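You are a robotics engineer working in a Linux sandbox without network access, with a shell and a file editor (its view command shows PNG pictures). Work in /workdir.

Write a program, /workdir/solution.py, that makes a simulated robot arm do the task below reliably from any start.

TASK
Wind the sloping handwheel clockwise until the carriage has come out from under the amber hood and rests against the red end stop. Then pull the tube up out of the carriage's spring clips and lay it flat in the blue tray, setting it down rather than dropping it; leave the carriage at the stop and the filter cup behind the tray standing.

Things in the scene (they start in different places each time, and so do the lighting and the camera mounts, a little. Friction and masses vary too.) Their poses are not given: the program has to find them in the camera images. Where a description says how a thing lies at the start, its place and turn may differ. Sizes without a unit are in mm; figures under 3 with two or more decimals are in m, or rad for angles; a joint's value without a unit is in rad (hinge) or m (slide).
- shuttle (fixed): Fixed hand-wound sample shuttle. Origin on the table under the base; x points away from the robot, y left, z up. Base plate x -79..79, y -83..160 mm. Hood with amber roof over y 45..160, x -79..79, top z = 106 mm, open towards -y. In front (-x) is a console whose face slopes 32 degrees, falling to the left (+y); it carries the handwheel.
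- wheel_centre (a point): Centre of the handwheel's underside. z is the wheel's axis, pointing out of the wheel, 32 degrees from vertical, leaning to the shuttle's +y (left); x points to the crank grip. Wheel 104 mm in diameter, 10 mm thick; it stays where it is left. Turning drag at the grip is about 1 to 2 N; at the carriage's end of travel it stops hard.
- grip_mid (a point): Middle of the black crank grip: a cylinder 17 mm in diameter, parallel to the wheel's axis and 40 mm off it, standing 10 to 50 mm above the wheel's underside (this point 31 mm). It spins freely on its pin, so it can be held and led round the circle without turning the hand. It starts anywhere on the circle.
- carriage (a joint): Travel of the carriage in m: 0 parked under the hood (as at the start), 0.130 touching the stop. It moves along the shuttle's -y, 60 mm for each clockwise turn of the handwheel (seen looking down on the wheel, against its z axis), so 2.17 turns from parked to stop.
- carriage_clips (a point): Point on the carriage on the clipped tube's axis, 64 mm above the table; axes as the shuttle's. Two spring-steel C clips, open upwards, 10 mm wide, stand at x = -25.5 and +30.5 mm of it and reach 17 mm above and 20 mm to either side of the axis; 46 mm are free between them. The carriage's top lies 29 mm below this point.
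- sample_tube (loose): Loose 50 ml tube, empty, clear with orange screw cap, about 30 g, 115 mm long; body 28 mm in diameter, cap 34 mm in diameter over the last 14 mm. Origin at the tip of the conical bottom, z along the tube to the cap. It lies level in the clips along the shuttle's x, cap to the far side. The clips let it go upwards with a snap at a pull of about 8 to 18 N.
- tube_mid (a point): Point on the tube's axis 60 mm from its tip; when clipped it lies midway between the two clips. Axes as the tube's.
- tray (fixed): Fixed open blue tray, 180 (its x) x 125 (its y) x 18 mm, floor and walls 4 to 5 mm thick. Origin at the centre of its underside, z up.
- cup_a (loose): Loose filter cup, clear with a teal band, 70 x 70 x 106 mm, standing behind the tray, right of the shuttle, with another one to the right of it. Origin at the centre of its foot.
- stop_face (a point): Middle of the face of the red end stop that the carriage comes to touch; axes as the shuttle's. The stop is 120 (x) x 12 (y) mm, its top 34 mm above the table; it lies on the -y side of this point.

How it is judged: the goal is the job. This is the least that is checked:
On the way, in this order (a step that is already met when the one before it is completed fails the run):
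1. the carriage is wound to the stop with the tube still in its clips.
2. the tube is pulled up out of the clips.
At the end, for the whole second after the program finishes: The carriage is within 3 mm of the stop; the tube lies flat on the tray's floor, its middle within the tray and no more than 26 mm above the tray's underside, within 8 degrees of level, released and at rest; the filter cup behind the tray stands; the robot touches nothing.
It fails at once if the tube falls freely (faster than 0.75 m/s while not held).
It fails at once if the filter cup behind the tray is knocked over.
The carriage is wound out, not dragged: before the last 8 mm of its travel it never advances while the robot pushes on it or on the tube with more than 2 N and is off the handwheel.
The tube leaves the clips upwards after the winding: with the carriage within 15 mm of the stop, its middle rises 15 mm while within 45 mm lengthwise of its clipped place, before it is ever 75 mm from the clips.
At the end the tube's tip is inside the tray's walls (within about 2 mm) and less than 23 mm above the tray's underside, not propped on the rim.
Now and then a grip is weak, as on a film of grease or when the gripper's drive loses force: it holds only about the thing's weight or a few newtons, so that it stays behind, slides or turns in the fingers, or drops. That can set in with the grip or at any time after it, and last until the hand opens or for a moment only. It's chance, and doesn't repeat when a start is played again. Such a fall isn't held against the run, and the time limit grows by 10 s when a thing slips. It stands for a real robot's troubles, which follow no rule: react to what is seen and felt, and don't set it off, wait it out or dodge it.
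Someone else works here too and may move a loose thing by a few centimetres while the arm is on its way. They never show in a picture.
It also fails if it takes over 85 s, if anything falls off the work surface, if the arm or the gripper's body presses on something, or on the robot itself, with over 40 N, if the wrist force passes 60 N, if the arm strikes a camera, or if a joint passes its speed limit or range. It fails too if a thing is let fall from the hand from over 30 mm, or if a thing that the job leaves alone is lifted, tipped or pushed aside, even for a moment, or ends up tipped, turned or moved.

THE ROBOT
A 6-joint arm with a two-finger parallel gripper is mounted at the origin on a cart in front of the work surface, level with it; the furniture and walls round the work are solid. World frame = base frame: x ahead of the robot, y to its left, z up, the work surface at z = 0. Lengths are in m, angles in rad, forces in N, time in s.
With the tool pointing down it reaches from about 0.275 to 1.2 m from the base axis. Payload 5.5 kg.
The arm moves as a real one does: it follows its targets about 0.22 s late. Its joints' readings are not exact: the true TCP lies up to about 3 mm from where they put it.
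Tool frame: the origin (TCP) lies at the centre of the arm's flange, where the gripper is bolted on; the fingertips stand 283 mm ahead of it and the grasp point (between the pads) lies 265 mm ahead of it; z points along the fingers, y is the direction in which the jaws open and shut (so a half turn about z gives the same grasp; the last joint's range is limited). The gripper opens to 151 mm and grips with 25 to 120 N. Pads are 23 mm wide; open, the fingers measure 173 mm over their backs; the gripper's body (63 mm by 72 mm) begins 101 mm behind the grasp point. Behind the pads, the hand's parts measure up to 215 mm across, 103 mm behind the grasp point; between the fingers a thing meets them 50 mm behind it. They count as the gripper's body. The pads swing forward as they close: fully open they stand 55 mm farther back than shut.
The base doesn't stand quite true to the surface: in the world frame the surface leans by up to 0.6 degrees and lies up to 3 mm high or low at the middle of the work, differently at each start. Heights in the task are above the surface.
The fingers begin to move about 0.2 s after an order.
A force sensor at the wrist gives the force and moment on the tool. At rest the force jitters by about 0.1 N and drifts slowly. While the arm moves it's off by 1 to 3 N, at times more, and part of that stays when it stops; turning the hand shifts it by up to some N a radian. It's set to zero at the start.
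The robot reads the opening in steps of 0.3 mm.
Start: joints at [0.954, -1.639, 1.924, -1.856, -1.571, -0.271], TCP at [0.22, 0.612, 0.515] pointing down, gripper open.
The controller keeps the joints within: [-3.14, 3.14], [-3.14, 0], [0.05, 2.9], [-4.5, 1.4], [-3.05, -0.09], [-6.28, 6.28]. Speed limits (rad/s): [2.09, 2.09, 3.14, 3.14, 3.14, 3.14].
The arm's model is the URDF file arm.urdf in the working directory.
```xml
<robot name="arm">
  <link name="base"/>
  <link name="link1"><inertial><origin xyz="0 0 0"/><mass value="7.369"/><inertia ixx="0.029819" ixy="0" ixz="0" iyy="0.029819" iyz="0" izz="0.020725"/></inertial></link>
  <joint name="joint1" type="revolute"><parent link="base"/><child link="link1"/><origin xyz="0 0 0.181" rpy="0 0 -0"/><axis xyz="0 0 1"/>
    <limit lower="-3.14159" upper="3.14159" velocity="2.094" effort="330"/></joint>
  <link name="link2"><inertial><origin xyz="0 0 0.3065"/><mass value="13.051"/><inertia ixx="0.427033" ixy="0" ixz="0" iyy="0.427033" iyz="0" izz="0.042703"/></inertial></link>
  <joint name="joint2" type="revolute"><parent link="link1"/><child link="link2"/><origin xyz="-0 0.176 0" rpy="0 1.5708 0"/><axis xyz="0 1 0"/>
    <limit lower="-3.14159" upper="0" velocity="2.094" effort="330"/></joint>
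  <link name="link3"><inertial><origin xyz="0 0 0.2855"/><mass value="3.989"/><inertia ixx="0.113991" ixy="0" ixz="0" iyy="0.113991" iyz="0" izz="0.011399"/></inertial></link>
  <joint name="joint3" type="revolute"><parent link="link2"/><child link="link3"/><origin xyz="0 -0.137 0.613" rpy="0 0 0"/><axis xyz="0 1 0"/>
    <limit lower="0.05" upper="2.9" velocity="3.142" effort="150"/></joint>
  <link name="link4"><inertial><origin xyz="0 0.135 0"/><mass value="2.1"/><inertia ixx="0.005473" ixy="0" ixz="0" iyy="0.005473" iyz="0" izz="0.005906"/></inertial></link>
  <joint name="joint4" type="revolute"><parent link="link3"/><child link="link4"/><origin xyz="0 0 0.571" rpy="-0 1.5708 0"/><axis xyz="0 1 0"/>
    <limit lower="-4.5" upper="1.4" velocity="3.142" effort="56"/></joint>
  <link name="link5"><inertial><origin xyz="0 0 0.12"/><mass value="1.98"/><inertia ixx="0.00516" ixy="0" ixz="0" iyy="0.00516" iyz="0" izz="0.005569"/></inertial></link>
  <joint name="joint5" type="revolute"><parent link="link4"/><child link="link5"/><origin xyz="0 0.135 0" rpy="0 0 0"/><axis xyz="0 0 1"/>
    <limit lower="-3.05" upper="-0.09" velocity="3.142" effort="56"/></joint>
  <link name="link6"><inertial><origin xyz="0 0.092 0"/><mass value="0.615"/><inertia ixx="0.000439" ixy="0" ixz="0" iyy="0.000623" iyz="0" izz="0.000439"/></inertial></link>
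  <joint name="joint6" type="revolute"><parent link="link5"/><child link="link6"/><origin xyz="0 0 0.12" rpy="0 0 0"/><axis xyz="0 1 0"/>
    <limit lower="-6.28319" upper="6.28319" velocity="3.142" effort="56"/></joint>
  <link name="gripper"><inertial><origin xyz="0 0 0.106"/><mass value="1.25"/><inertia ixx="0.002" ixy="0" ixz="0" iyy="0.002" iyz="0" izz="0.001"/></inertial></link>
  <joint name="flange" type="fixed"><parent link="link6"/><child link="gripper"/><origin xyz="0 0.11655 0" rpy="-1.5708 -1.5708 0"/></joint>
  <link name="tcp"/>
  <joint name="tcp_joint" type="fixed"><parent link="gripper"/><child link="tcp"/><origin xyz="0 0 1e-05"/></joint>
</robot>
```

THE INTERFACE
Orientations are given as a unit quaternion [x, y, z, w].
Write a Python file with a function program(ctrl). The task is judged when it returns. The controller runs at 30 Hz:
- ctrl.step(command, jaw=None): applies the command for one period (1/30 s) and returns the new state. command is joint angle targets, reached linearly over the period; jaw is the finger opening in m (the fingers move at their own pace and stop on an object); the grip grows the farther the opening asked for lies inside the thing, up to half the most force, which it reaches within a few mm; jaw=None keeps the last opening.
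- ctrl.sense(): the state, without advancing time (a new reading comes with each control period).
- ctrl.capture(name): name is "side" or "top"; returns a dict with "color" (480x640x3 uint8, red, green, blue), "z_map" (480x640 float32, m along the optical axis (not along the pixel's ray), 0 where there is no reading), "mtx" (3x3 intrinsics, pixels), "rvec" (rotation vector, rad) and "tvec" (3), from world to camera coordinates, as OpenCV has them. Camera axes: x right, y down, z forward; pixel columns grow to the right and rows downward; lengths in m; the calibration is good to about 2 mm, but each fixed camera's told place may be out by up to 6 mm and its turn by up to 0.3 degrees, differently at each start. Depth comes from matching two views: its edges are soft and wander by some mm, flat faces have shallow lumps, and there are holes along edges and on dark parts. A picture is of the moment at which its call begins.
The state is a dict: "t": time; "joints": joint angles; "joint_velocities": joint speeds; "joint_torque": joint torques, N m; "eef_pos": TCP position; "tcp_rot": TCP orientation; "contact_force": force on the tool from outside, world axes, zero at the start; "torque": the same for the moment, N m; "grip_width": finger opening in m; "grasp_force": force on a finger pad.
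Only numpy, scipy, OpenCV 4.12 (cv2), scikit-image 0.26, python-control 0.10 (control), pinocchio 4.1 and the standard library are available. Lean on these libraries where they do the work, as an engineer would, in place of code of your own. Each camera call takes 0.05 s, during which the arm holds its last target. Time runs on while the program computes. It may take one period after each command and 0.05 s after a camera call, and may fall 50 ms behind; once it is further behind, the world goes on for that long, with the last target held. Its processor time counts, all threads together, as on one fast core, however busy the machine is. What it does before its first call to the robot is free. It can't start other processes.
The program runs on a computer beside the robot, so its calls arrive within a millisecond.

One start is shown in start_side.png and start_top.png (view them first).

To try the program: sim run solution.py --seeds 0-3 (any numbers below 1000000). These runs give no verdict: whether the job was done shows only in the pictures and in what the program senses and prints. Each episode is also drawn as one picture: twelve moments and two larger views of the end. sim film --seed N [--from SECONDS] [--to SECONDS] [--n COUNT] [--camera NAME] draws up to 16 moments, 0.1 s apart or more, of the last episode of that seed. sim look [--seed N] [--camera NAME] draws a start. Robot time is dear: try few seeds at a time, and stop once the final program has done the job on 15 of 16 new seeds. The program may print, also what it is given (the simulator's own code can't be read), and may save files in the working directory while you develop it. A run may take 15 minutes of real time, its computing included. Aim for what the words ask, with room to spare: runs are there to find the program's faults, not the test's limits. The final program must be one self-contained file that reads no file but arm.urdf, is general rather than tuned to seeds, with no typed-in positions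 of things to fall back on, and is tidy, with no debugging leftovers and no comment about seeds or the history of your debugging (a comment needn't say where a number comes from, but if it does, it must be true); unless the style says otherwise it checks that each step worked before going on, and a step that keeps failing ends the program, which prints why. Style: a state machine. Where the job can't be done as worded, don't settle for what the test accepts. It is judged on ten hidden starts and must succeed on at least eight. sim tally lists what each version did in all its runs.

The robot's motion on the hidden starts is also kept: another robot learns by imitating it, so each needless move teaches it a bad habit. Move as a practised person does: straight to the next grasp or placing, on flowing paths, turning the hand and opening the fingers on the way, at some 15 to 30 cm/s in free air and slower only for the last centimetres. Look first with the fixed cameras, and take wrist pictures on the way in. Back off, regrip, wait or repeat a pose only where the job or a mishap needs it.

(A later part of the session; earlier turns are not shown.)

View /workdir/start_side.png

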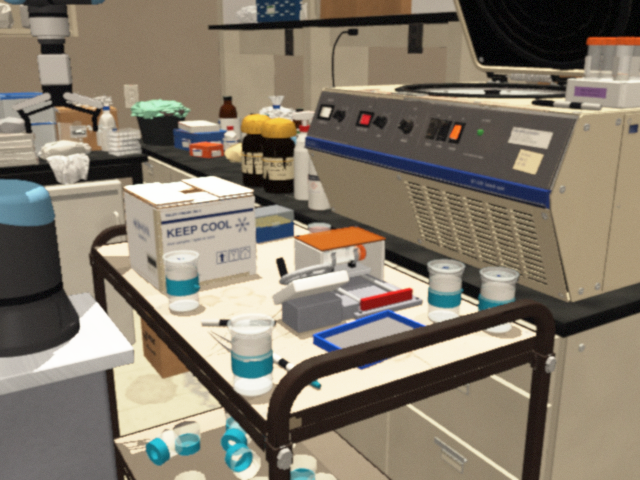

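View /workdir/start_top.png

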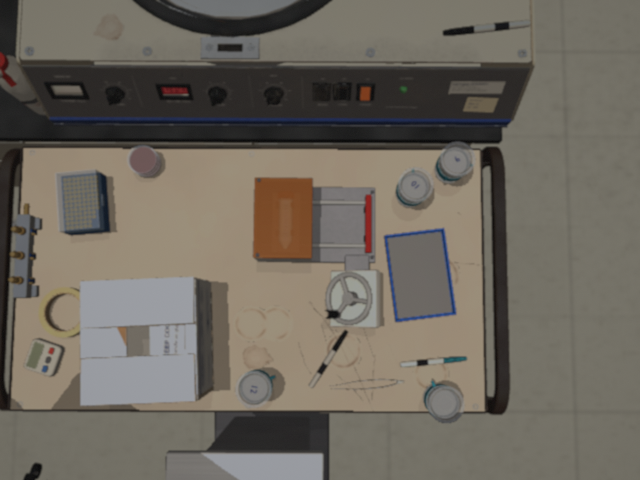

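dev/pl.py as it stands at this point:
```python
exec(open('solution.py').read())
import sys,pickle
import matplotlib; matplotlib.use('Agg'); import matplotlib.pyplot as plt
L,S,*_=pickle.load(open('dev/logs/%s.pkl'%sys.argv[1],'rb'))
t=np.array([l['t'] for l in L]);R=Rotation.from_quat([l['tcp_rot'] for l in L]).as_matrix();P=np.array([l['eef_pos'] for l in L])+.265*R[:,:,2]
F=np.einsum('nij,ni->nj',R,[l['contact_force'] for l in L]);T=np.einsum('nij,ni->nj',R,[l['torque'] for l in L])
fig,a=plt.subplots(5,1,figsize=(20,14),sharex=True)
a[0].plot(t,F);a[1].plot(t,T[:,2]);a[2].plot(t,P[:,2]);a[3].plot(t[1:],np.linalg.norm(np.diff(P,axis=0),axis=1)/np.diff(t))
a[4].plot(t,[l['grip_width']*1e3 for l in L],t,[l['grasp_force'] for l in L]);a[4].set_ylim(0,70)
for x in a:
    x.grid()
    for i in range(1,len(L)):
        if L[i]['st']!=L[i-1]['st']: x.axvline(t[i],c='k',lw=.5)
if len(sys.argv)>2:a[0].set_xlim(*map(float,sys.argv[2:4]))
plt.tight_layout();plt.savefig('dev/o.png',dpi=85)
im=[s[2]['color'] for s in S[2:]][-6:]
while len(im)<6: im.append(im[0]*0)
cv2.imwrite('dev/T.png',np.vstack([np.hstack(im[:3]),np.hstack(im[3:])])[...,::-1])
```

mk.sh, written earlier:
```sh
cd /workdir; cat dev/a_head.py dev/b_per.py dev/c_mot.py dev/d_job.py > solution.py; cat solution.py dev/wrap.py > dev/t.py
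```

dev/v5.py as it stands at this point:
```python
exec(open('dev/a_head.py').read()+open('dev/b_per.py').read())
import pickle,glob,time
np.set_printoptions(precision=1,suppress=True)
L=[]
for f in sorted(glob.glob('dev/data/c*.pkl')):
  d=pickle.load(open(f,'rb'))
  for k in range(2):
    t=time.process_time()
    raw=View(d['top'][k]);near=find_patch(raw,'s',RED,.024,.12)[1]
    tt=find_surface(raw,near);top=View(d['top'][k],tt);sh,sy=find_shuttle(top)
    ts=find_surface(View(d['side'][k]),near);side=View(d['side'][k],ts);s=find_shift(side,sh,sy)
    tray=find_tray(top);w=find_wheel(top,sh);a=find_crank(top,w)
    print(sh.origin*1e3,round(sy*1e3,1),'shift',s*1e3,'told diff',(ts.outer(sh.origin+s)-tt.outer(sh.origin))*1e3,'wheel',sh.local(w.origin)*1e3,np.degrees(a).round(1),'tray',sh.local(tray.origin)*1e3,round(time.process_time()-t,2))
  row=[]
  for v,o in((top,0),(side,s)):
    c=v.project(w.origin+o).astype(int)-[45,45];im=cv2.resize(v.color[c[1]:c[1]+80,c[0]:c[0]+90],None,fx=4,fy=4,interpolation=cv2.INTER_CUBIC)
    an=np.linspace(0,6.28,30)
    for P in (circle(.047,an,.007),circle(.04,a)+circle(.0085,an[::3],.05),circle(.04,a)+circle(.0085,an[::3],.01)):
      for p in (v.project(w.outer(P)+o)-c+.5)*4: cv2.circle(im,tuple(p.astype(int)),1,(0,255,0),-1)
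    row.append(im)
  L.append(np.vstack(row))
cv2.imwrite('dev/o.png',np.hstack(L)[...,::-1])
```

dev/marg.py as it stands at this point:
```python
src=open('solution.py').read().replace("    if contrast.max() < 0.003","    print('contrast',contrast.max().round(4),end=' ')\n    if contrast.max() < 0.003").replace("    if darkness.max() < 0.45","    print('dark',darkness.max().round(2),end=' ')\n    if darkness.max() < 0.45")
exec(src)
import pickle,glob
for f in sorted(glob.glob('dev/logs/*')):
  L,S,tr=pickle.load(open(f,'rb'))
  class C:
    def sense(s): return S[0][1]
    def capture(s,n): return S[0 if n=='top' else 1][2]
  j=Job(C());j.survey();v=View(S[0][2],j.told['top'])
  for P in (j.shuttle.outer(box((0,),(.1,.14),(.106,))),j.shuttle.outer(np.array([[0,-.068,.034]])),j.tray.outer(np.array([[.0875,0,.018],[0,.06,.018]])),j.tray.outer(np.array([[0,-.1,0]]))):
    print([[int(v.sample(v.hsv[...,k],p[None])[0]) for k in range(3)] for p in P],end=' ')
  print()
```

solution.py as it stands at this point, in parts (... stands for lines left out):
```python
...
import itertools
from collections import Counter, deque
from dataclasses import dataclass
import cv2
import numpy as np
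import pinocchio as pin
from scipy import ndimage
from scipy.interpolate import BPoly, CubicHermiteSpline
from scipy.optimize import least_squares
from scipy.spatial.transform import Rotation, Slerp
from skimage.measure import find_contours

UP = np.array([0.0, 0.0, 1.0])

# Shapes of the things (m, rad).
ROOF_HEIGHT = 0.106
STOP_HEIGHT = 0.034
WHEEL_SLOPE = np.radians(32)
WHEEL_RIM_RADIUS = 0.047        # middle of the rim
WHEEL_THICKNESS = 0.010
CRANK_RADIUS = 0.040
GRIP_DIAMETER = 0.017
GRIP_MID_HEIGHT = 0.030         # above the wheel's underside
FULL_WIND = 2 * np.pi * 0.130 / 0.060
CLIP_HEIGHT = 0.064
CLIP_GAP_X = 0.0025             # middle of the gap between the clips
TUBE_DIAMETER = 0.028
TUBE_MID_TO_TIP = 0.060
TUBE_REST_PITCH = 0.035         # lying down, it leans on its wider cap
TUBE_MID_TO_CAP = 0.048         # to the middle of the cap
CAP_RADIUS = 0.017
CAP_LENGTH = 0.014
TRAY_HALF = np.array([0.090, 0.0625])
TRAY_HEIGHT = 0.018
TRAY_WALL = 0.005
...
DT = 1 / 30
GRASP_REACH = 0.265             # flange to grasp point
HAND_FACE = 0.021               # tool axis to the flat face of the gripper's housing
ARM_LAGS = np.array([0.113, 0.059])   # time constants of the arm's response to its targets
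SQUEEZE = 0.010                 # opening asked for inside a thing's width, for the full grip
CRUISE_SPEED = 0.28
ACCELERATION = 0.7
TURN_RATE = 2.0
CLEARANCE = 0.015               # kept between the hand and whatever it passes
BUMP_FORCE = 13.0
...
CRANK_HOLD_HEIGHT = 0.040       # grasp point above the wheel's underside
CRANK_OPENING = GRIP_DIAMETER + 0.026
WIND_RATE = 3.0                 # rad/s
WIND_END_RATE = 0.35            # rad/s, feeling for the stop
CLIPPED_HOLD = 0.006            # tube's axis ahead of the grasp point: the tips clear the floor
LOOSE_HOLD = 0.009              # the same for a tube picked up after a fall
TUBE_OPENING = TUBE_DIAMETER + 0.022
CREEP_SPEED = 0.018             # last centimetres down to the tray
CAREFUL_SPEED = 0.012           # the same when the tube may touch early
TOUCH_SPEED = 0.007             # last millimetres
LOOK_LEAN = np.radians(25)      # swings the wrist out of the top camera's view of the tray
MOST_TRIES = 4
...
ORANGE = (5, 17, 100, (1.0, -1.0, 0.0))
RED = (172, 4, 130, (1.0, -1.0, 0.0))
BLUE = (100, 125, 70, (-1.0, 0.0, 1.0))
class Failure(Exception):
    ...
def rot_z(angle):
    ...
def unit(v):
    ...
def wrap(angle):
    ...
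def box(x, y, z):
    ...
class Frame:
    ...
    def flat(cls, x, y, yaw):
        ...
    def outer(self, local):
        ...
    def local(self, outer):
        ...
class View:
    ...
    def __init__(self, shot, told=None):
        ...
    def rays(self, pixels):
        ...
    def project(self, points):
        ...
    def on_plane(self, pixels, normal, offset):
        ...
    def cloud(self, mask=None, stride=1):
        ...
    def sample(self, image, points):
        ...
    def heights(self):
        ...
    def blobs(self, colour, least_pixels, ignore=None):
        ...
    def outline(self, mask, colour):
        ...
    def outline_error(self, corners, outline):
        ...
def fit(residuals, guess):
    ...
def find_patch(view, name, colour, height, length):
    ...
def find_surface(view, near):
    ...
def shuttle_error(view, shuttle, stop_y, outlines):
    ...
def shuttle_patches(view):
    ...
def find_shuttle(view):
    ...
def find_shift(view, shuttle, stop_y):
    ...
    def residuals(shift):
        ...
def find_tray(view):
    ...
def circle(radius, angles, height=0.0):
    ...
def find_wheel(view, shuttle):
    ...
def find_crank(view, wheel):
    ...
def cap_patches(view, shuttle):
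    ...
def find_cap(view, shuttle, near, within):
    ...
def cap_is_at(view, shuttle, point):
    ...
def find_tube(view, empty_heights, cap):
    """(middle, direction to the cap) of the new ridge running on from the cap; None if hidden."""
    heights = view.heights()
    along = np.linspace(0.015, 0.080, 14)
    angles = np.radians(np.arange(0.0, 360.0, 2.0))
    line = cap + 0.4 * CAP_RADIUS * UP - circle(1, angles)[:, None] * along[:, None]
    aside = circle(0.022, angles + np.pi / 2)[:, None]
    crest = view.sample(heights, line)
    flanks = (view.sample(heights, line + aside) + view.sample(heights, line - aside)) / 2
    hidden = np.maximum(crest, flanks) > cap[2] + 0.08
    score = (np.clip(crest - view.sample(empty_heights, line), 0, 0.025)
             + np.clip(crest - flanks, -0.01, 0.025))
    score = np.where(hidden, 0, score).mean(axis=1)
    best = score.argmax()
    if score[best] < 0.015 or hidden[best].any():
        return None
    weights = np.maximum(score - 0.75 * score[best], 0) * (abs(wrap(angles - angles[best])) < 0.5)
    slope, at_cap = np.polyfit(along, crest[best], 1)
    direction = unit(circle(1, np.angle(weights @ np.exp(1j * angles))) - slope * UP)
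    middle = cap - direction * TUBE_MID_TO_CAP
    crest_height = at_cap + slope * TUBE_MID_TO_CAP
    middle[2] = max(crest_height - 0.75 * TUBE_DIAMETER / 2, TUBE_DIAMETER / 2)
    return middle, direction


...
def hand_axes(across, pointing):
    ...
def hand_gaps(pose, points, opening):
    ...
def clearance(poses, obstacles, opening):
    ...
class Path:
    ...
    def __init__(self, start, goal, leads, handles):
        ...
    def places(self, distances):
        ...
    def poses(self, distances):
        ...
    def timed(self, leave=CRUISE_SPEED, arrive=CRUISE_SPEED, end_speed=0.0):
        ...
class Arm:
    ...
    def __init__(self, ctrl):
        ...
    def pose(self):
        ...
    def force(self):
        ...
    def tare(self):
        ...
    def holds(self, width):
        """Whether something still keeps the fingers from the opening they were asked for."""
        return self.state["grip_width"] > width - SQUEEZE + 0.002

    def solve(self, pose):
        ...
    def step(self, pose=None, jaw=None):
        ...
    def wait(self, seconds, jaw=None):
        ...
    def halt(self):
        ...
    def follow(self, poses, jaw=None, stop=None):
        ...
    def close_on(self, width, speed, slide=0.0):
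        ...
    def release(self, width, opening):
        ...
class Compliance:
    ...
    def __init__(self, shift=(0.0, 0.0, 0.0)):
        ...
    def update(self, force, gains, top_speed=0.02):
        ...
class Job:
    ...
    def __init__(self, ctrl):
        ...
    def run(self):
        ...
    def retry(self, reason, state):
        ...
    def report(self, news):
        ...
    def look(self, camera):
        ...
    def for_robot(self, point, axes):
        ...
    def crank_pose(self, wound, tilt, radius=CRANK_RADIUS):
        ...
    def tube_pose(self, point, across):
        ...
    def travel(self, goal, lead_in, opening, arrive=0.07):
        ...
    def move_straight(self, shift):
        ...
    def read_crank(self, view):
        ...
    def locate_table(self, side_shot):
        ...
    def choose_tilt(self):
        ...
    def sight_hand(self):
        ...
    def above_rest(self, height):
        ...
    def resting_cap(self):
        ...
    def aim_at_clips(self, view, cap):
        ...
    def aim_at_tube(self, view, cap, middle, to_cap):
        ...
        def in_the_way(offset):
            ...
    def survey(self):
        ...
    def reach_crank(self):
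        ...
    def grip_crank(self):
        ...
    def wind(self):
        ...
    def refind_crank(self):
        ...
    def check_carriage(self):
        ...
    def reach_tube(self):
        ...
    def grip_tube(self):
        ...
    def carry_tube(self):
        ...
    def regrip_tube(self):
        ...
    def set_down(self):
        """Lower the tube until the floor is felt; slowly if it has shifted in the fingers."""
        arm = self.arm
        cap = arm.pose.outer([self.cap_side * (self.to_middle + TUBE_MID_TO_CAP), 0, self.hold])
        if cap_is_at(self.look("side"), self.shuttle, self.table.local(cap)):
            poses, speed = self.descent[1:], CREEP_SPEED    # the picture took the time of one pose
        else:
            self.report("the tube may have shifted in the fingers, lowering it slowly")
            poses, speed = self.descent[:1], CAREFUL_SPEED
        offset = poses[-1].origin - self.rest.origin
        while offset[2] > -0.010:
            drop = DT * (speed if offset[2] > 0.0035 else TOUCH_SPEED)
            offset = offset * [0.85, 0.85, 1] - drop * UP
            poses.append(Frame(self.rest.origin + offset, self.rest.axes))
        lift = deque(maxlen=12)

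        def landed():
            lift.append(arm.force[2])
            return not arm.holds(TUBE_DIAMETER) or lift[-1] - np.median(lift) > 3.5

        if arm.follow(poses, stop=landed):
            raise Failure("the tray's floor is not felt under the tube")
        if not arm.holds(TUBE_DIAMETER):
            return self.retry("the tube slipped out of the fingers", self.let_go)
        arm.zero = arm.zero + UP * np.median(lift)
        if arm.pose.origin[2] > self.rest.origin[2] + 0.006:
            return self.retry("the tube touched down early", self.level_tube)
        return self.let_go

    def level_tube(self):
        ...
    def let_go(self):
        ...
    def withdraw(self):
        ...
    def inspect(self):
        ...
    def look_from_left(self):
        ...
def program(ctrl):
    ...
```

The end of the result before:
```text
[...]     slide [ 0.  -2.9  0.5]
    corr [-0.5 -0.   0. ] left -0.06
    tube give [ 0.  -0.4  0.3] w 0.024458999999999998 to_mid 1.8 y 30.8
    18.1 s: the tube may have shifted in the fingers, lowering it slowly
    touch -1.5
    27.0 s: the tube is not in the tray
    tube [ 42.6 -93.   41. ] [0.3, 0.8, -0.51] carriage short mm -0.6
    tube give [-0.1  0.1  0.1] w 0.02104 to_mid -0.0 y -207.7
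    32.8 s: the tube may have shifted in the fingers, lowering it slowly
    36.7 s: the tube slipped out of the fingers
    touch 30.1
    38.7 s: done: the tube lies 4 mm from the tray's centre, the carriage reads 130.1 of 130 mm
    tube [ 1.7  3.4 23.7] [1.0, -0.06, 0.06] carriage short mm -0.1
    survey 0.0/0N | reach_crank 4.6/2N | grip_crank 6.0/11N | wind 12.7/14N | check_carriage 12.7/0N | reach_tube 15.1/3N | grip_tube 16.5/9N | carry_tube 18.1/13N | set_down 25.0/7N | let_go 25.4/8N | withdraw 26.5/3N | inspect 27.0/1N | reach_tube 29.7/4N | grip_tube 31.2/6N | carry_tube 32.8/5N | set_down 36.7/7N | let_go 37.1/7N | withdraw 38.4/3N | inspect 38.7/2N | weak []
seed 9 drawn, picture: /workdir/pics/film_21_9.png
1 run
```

```bash
cd /workdir; python3 dev/pl.py 6181 14 38; cat > dev/q2.py <<'E'
exec(open('solution.py').read())
import pickle
L,S,tr=pickle.load(open('dev/logs/6181.pkl','rb'))
im=[s[2]['color'][200:400,270:510] for s in S[4:]]
print([(s[0],round(s[1]['t'],1)) for s in S[4:]])
while len(im)%3: im.append(im[0]*0)
cv2.imwrite('dev/T.png',cv2.resize(np.vstack([np.hstack(im[i:i+3]) for i in range(0,len(im),3)]),None,fx=2.5,fy=2.5)[...,::-1])
E
python3 dev/q2.py
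```

View /workdir/dev/T.png

View /workdir/dev/o.png

```text
[('side', 18.2), ('top', 26.7), ('top', 27.0), ('side', 32.9), ('top', 38.4), ('top', 38.8)]
```

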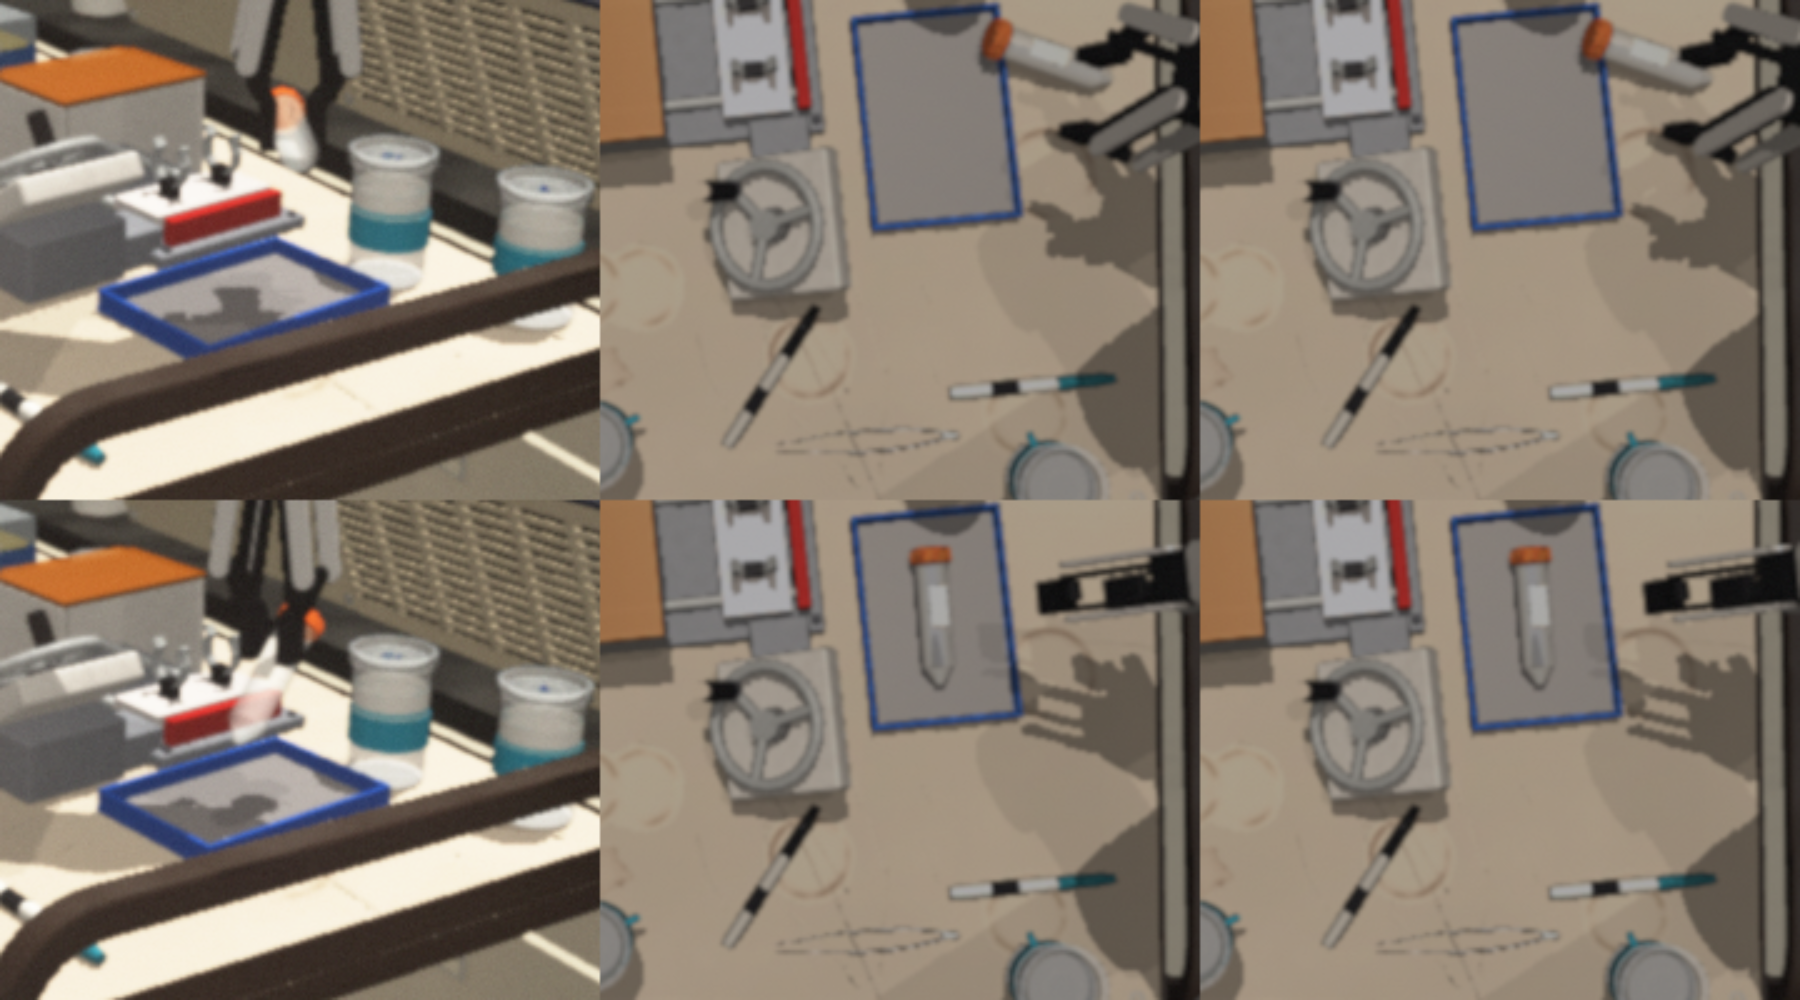

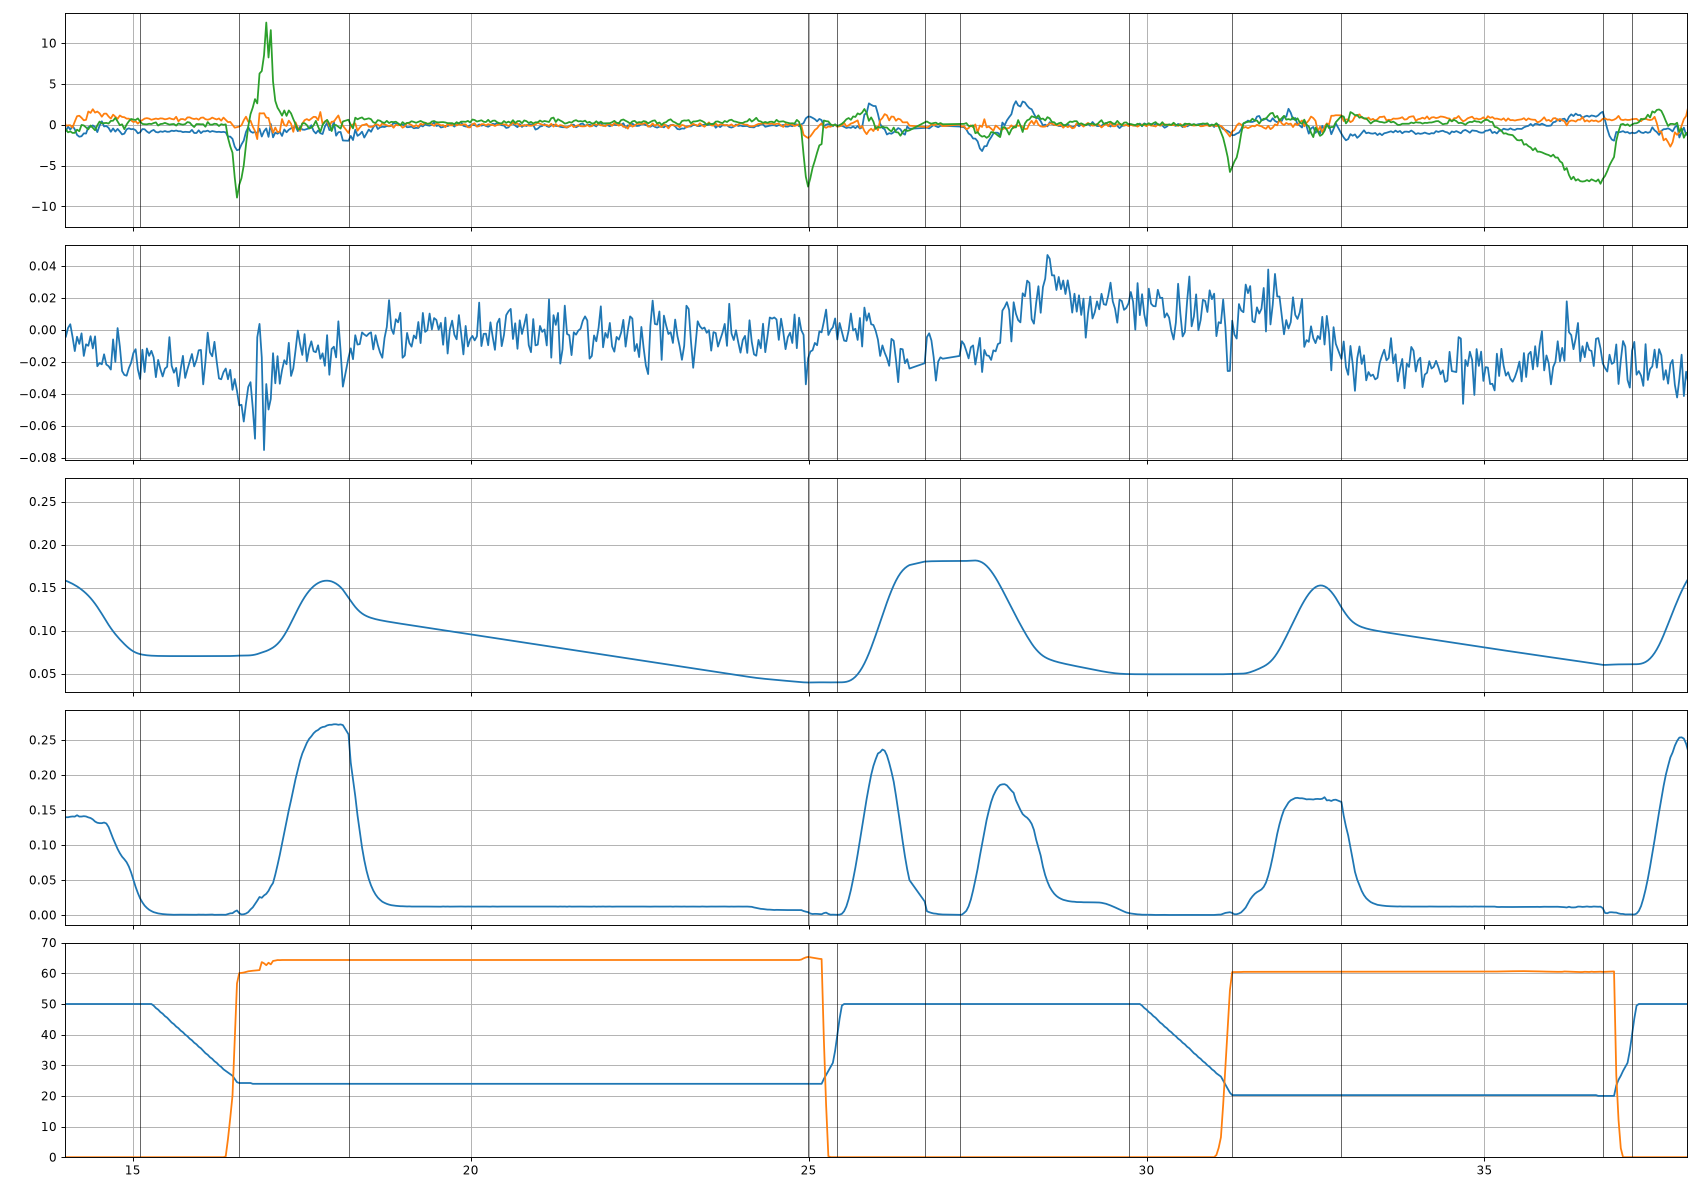

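```bash
cd /workdir; python3 - <<'E'
exec(open('dev/ed.py').read())
sub('dev/b_per.py',[('''    hidden = np.maximum(crest, flanks) > cap[2] + 0.08
''','''    # Depth is smeared for some pixels round the arm.
    arm = (heights > cap[2] + 0.08) & (heights > empty_heights + 0.08)
    arm = ndimage.binary_dilation(ndimage.binary_opening(arm, iterations=2), iterations=7)
    hidden = view.sample(arm.astype(float), line) > 0
'''),("    slope, at_cap = np.polyfit(along, crest[best], 1)\n","    slope, at_cap = siegelslopes(crest[best], along)\n")])
sub('dev/a_head.py',[("from skimage","from scipy.stats import siegelslopes\nfrom skimage")])
sub('dev/c_mot.py',[('''        return self.state["grip_width"] > width - SQUEEZE + 0.002''','''        return self.state["grip_width"] > width - SQUEEZE + 0.002 or self.state["grasp_force"] > 20''')])
sub('dev/d_job.py',[("        arm.zero = arm.zero + UP * np.median(lift)\n",""),
("or lift[-1] - np.median(lift) > 3.5","or lift[-1] > min(np.median(lift) + 3.5, 12)")])
E
sh dev/mk.sh; awk 'length>100{print FILENAME": "FNR}' solution.py; cat > dev/q3.py <<'E'
exec(open('solution.py').read())
import pickle,glob
np.set_printoptions(precision=2,suppress=True)
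for f in sorted(glob.glob('dev/logs/*')):
  L,S,tr=pickle.load(open(f,'rb'))
  class C:
    def sense(s): return S[0][1]
    def capture(s,n): return S[0 if n=='top' else 1][2]
  j=Job(C());j.survey()
  for n,st,sh in S[2:]:
    if n=='top' and st['t']>18 :
      v=View(sh,j.told[n]);c=find_cap(v,j.shuttle,j.tray.origin,.45);r=None if c is None else find_tube(v,j.empty_heights,c)
      print(f[-8:],round(st['t'],1),r and (j.tray.local(r[0])*1e3,r[1]@j.tray.axes))
E
python3 dev/q3.py;  cat dev/t.py dev/hB.py > dev/tB.py; echo "OFF=[0,-.075,.014];YAW=1.2" >> dev/tB.py;  sim run dev/tB.py --seeds 9
```

```text
6181.pkl 26.7 None
6181.pkl 27.0 None
6181.pkl 38.4 (array([ 1.57,  4.51, 23.52]), array([ 1.  , -0.07,  0.01]))
6181.pkl 38.8 (array([ 1.73,  3.41, 23.59]), array([ 1.  , -0.06,  0.06]))
6271.pkl 21.1 (array([-27.45, -34.07,  29.82]), array([ 0.64, -0.73,  0.24]))
6271.pkl 21.4 (array([-27.97, -32.84,  29.84]), array([ 0.65, -0.75,  0.12]))
6271.pkl 30.1 (array([ 0.92,  1.74, 20.96]), array([ 1.  , -0.04, -0.08]))
6271.pkl 30.5 (array([ 1.  ,  0.93, 22.64]), array([ 1.  , -0.02, -0.  ]))
6306.pkl 19.6 (array([100.05, 157.39,  65.02]), array([0.99, 0.11, 0.04]))
6306.pkl 19.9 (array([ 99.99, 157.45,  65.19]), array([0.99, 0.1 , 0.02]))
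6306.pkl 26.4 (array([100.59, 156.22,  65.17]), array([ 0.99,  0.12, -0.05]))
6306.pkl 26.7 (array([100.59, 157.25,  67.03]), array([0.99, 0.1 , 0.05]))
6306.pkl 35.8 (array([-0.84,  0.88, 21.31]), array([ 1.  , -0.02,  0.06]))
6306.pkl 36.1 (array([-0.32,  2.01, 22.97]), array([ 0.98, -0.04,  0.17]))
6384.pkl 22.6 (array([-0.57,  1.27, 21.74]), array([ 0.99, -0.03,  0.16]))
6384.pkl 23.0 (array([-1.18,  1.17, 20.62]), array([ 1.  , -0.02,  0.05]))
6442.pkl 19.2 (array([148.88, 138.52,  64.31]), array([ 0.99, -0.02,  0.12]))
6442.pkl 19.5 (array([147.63, 138.54,  67.9 ]), array([ 1.  , -0.01, -0.05]))
6442.pkl 28.6 (array([-2.44, -0.36, 20.24]), array([ 1.  ,  0.02, -0.01]))
6442.pkl 28.9 (array([-2.3 ,  0.05, 20.24]), array([1.  , 0.01, 0.02]))
6488.pkl 21.7 (array([-0.01, -0.91, 22.63]), array([ 0.99, -0.06,  0.1 ]))
6488.pkl 22.1 (array([-0.26, -1.19, 21.32]), array([ 1.  , -0.05,  0.06]))
6553.pkl 22.6 (array([-1.67,  1.32, 21.59]), array([ 1.  , -0.03,  0.01]))
6553.pkl 22.9 (array([-1.6 ,  1.04, 23.32]), array([ 1.  , -0.02,  0.05]))
6554.pkl 30.2 (array([ 1.07,  3.1 , 22.9 ]), array([ 0.98, -0.05,  0.19]))
6554.pkl 30.5 (array([ 0.33,  1.02, 22.1 ]), array([ 1.  , -0.01,  0.1 ]))
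6624.pkl 21.3 None
6624.pkl 21.7 None
6624.pkl 23.9 (array([  -1.74, -121.35,   16.53]), array([0.89, 0.46, 0.01]))
6624.pkl 24.2 (array([  -1.35, -121.84,   17.14]), array([0.88, 0.47, 0.01]))
6624.pkl 34.7 (array([-0.82,  1.88, 22.09]), array([1.  , 0.03, 0.07]))
6624.pkl 35.0 (array([-0.55,  2.69, 19.67]), array([0.99, 0.01, 0.11]))
6624.pkl 37.5 (array([-1.14,  2.61, 20.41]), array([1.  , 0.02, 0.07]))
6624.pkl 41.7 (array([-0.7 ,  2.78, 20.1 ]), array([1.  , 0.01, 0.1 ]))
6624.pkl 42.0 (array([-0.88,  2.75, 19.22]), array([0.99, 0.02, 0.13]))
6720.pkl 29.5 (array([-2.8 , -0.41, 22.15]), array([ 0.99, -0.04,  0.11]))
6720.pkl 29.9 (array([-2.85, -1.76, 22.56]), array([ 0.99, -0.01,  0.11]))
seed 9: ran (41.29 s, 1.36 s of it while the program computed)
  peaks (forces smoothed over 0.04 s; joint_speed as a share of its limit): {'wrist_N': 12.57, 'joint_speed': 0.66}; upsets: ['cup_a was moved 22 mm at 13.9 s']
  printed:
    key 6181 tilt 32.0 wheel [-154.   -27.6   85.9] side-top [-13.    3.3  -6.4] z [2.3, -4.1]
    slide [ 0.  -3.6  0.7]
    corr [-0.7 -0.   0. ] left -0.06
    tube give [0.  0.1 0.3] w 0.024458999999999998 to_mid 1.8 y 30.8
    17.6 s: the tube may have shifted in the fingers, lowering it slowly
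    touch -1.4
    26.3 s: the tube is not in sight
    tube [-528.2  358.4    0. ] [0.0, 0.0, 0.0] carriage short mm -0.6
    29.0 s: the tube is not in the tray
    tube [ 31.3 -95.9  26.3] [0.43, 0.87, 0.26] carriage short mm -0.6
    tube give [-0.1 -0.   0.1] w 0.024196 to_mid -0.0 y -210.6
    touch 2.1
    39.7 s: done: the tube lies 5 mm from the tray's centre, the carriage reads 130.1 of 130 mm
    tube [-3.   4.3 23.2] [1.0, -0.06, 0.05] carriage short mm -0.1
    survey 0.0/0N | reach_crank 4.1/2N | grip_crank 5.5/10N | wind 12.2/14N | check_carriage 12.2/0N | reach_tube 14.6/3N | grip_tube 16.0/10N | carry_tube 17.6/11N | set_down 24.4/8N | let_go 24.9/9N | withdraw 26.0/3N | inspect 26.3/1N | look_from_left 28.6/3N | inspect 29.0/1N | reach_tube 32.9/2N | grip_tube 34.3/5N | carry_tube 35.8/5N | set_down 37.6/6N | let_go 38.1/7N | withdraw 39.4/3N | inspect 39.7/2N | weak []
seed 9 drawn, picture: /workdir/pics/film_22_9.png
1 run
```

```bash
cd /workdir; sed -i 's/import siegelslopes/import theilslopes/' dev/a_head.py; sed -i 's/slope, at_cap = siegelslopes(crest\[best\], along)/slope, at_cap = theilslopes(crest[best], along)[:2]/' dev/b_per.py; sh dev/mk.sh; python3 dev/q3.py | tail -12; sim run solution.py --seeds 100-107
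```

```text
6554.pkl 30.5 (array([ 0.32,  1.02, 23.13]), array([ 1.  , -0.01,  0.1 ]))
6624.pkl 21.3 None
6624.pkl 21.7 None
6624.pkl 23.9 (array([  -1.74, -121.35,   16.6 ]), array([0.89, 0.46, 0.01]))
6624.pkl 24.2 (array([  -1.34, -121.84,   17.22]), array([0.88, 0.47, 0.02]))
6624.pkl 34.7 (array([-0.73,  1.89, 22.4 ]), array([1.  , 0.03, 0.09]))
6624.pkl 35.0 (array([-0.64,  2.69, 18.6 ]), array([1.  , 0.01, 0.09]))
6624.pkl 37.5 (array([-1.17,  2.61, 20.72]), array([1.  , 0.02, 0.06]))
6624.pkl 41.7 (array([-0.78,  2.78, 20.62]), array([1.  , 0.01, 0.08]))
6624.pkl 42.0 (array([-0.98,  2.75, 19.95]), array([0.99, 0.02, 0.11]))
6720.pkl 29.5 (array([-2.79, -0.41, 23.5 ]), array([ 0.99, -0.04,  0.12]))
6720.pkl 29.9 (array([-2.92, -1.76, 23.22]), array([ 1.  , -0.01,  0.1 ]))
seed 100: ran (46.3 s, 0.63 s of it while the program computed)
  peaks (forces smoothed over 0.04 s; joint_speed as a share of its limit): {'wrist_N': 15.67, 'joint_speed': 0.57}
  printed:
    23.6 s: the carriage has left the stop
    30.9 s: the carriage has left the stop
    37.9 s: the carriage has left the stop
    stopped: the carriage has left the stop, 4 times
seed 101: ran (23.17 s, 0.32 s of it while the program computed)
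  peaks (forces smoothed over 0.04 s; joint_speed as a share of its limit): {'wrist_N': 11.78, 'joint_speed': 0.48}
  printed:
    21.7 s: done: the tube lies 3 mm from the tray's centre, the carriage reads 130.0 of 130 mm
seed 102: ran (23.62 s, 0.57 s of it while the program computed)
  peaks (forces smoothed over 0.04 s; joint_speed as a share of its limit): {'wrist_N': 16.07, 'joint_speed': 0.44}; upsets: ['cup_a was moved 26 mm at 14.2 s']
  printed:
    22.2 s: done: the tube lies 1 mm from the tray's centre, the carriage reads 130.5 of 130 mm
seed 103: ran (23.02 s, 0.7 s of it while the program computed)
  peaks (forces smoothed over 0.04 s; joint_speed as a share of its limit): {'wrist_N': 14.37, 'joint_speed': 0.45}; upsets: ['cup_a was moved 18 mm at 14.5 s']
  printed:
    21.7 s: done: the tube lies 8 mm from the tray's centre, the carriage reads 129.0 of 130 mm
seed 104: ran (24.07 s, 0.52 s of it while the program computed)
  peaks (forces smoothed over 0.04 s; joint_speed as a share of its limit): {'wrist_N': 16.17, 'joint_speed': 0.45}
  printed:
    22.7 s: done: the tube lies 2 mm from the tray's centre, the carriage reads 131.2 of 130 mm
seed 105: ran (26.72 s, 1.51 s of it while the program computed)
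  peaks (forces smoothed over 0.04 s; joint_speed as a share of its limit): {'wrist_N': 16.29, 'joint_speed': 0.45}; upsets: ['cup_a was moved 29 mm at 21.4 s']
  printed:
    25.4 s: done: the tube lies 2 mm from the tray's centre, the carriage reads 128.4 of 130 mm
seed 106: ran (25.46 s, 0.57 s of it while the program computed)
  peaks (forces smoothed over 0.04 s; joint_speed as a share of its limit): {'wrist_N': 16.99, 'joint_speed': 0.47}
  printed:
    24.1 s: done: the tube lies 2 mm from the tray's centre, the carriage reads 130.9 of 130 mm
seed 107: stopped at 1.99 s: the arm or the gripper's body pressed on something with over 40 N (arm upper on safety_cabinet_c1) (1.99 s, 0.17 s of it while the program computed)
  peaks (forces smoothed over 0.04 s; joint_speed as a share of its limit): {'wrist_N': 2.21, 'joint_speed': 0.2}
seed 100 drawn, picture: /workdir/pics/film_30_100.png
seed 101 drawn, picture: /workdir/pics/film_30_101.png
seed 102 drawn, picture: /workdir/pics/film_30_102.png
seed 103 drawn, picture: /workdir/pics/film_30_103.png
seed 104 drawn, picture: /workdir/pics/film_30_104.png
seed 105 drawn, picture: /workdir/pics/film_30_105.png
seed 106 drawn, picture: /workdir/pics/film_30_106.png
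seed 107 drawn, picture: /workdir/pics/film_30_107.png
8 run
```

View /workdir/pics/film_30_107.png

View /workdir/pics/film_30_100.png

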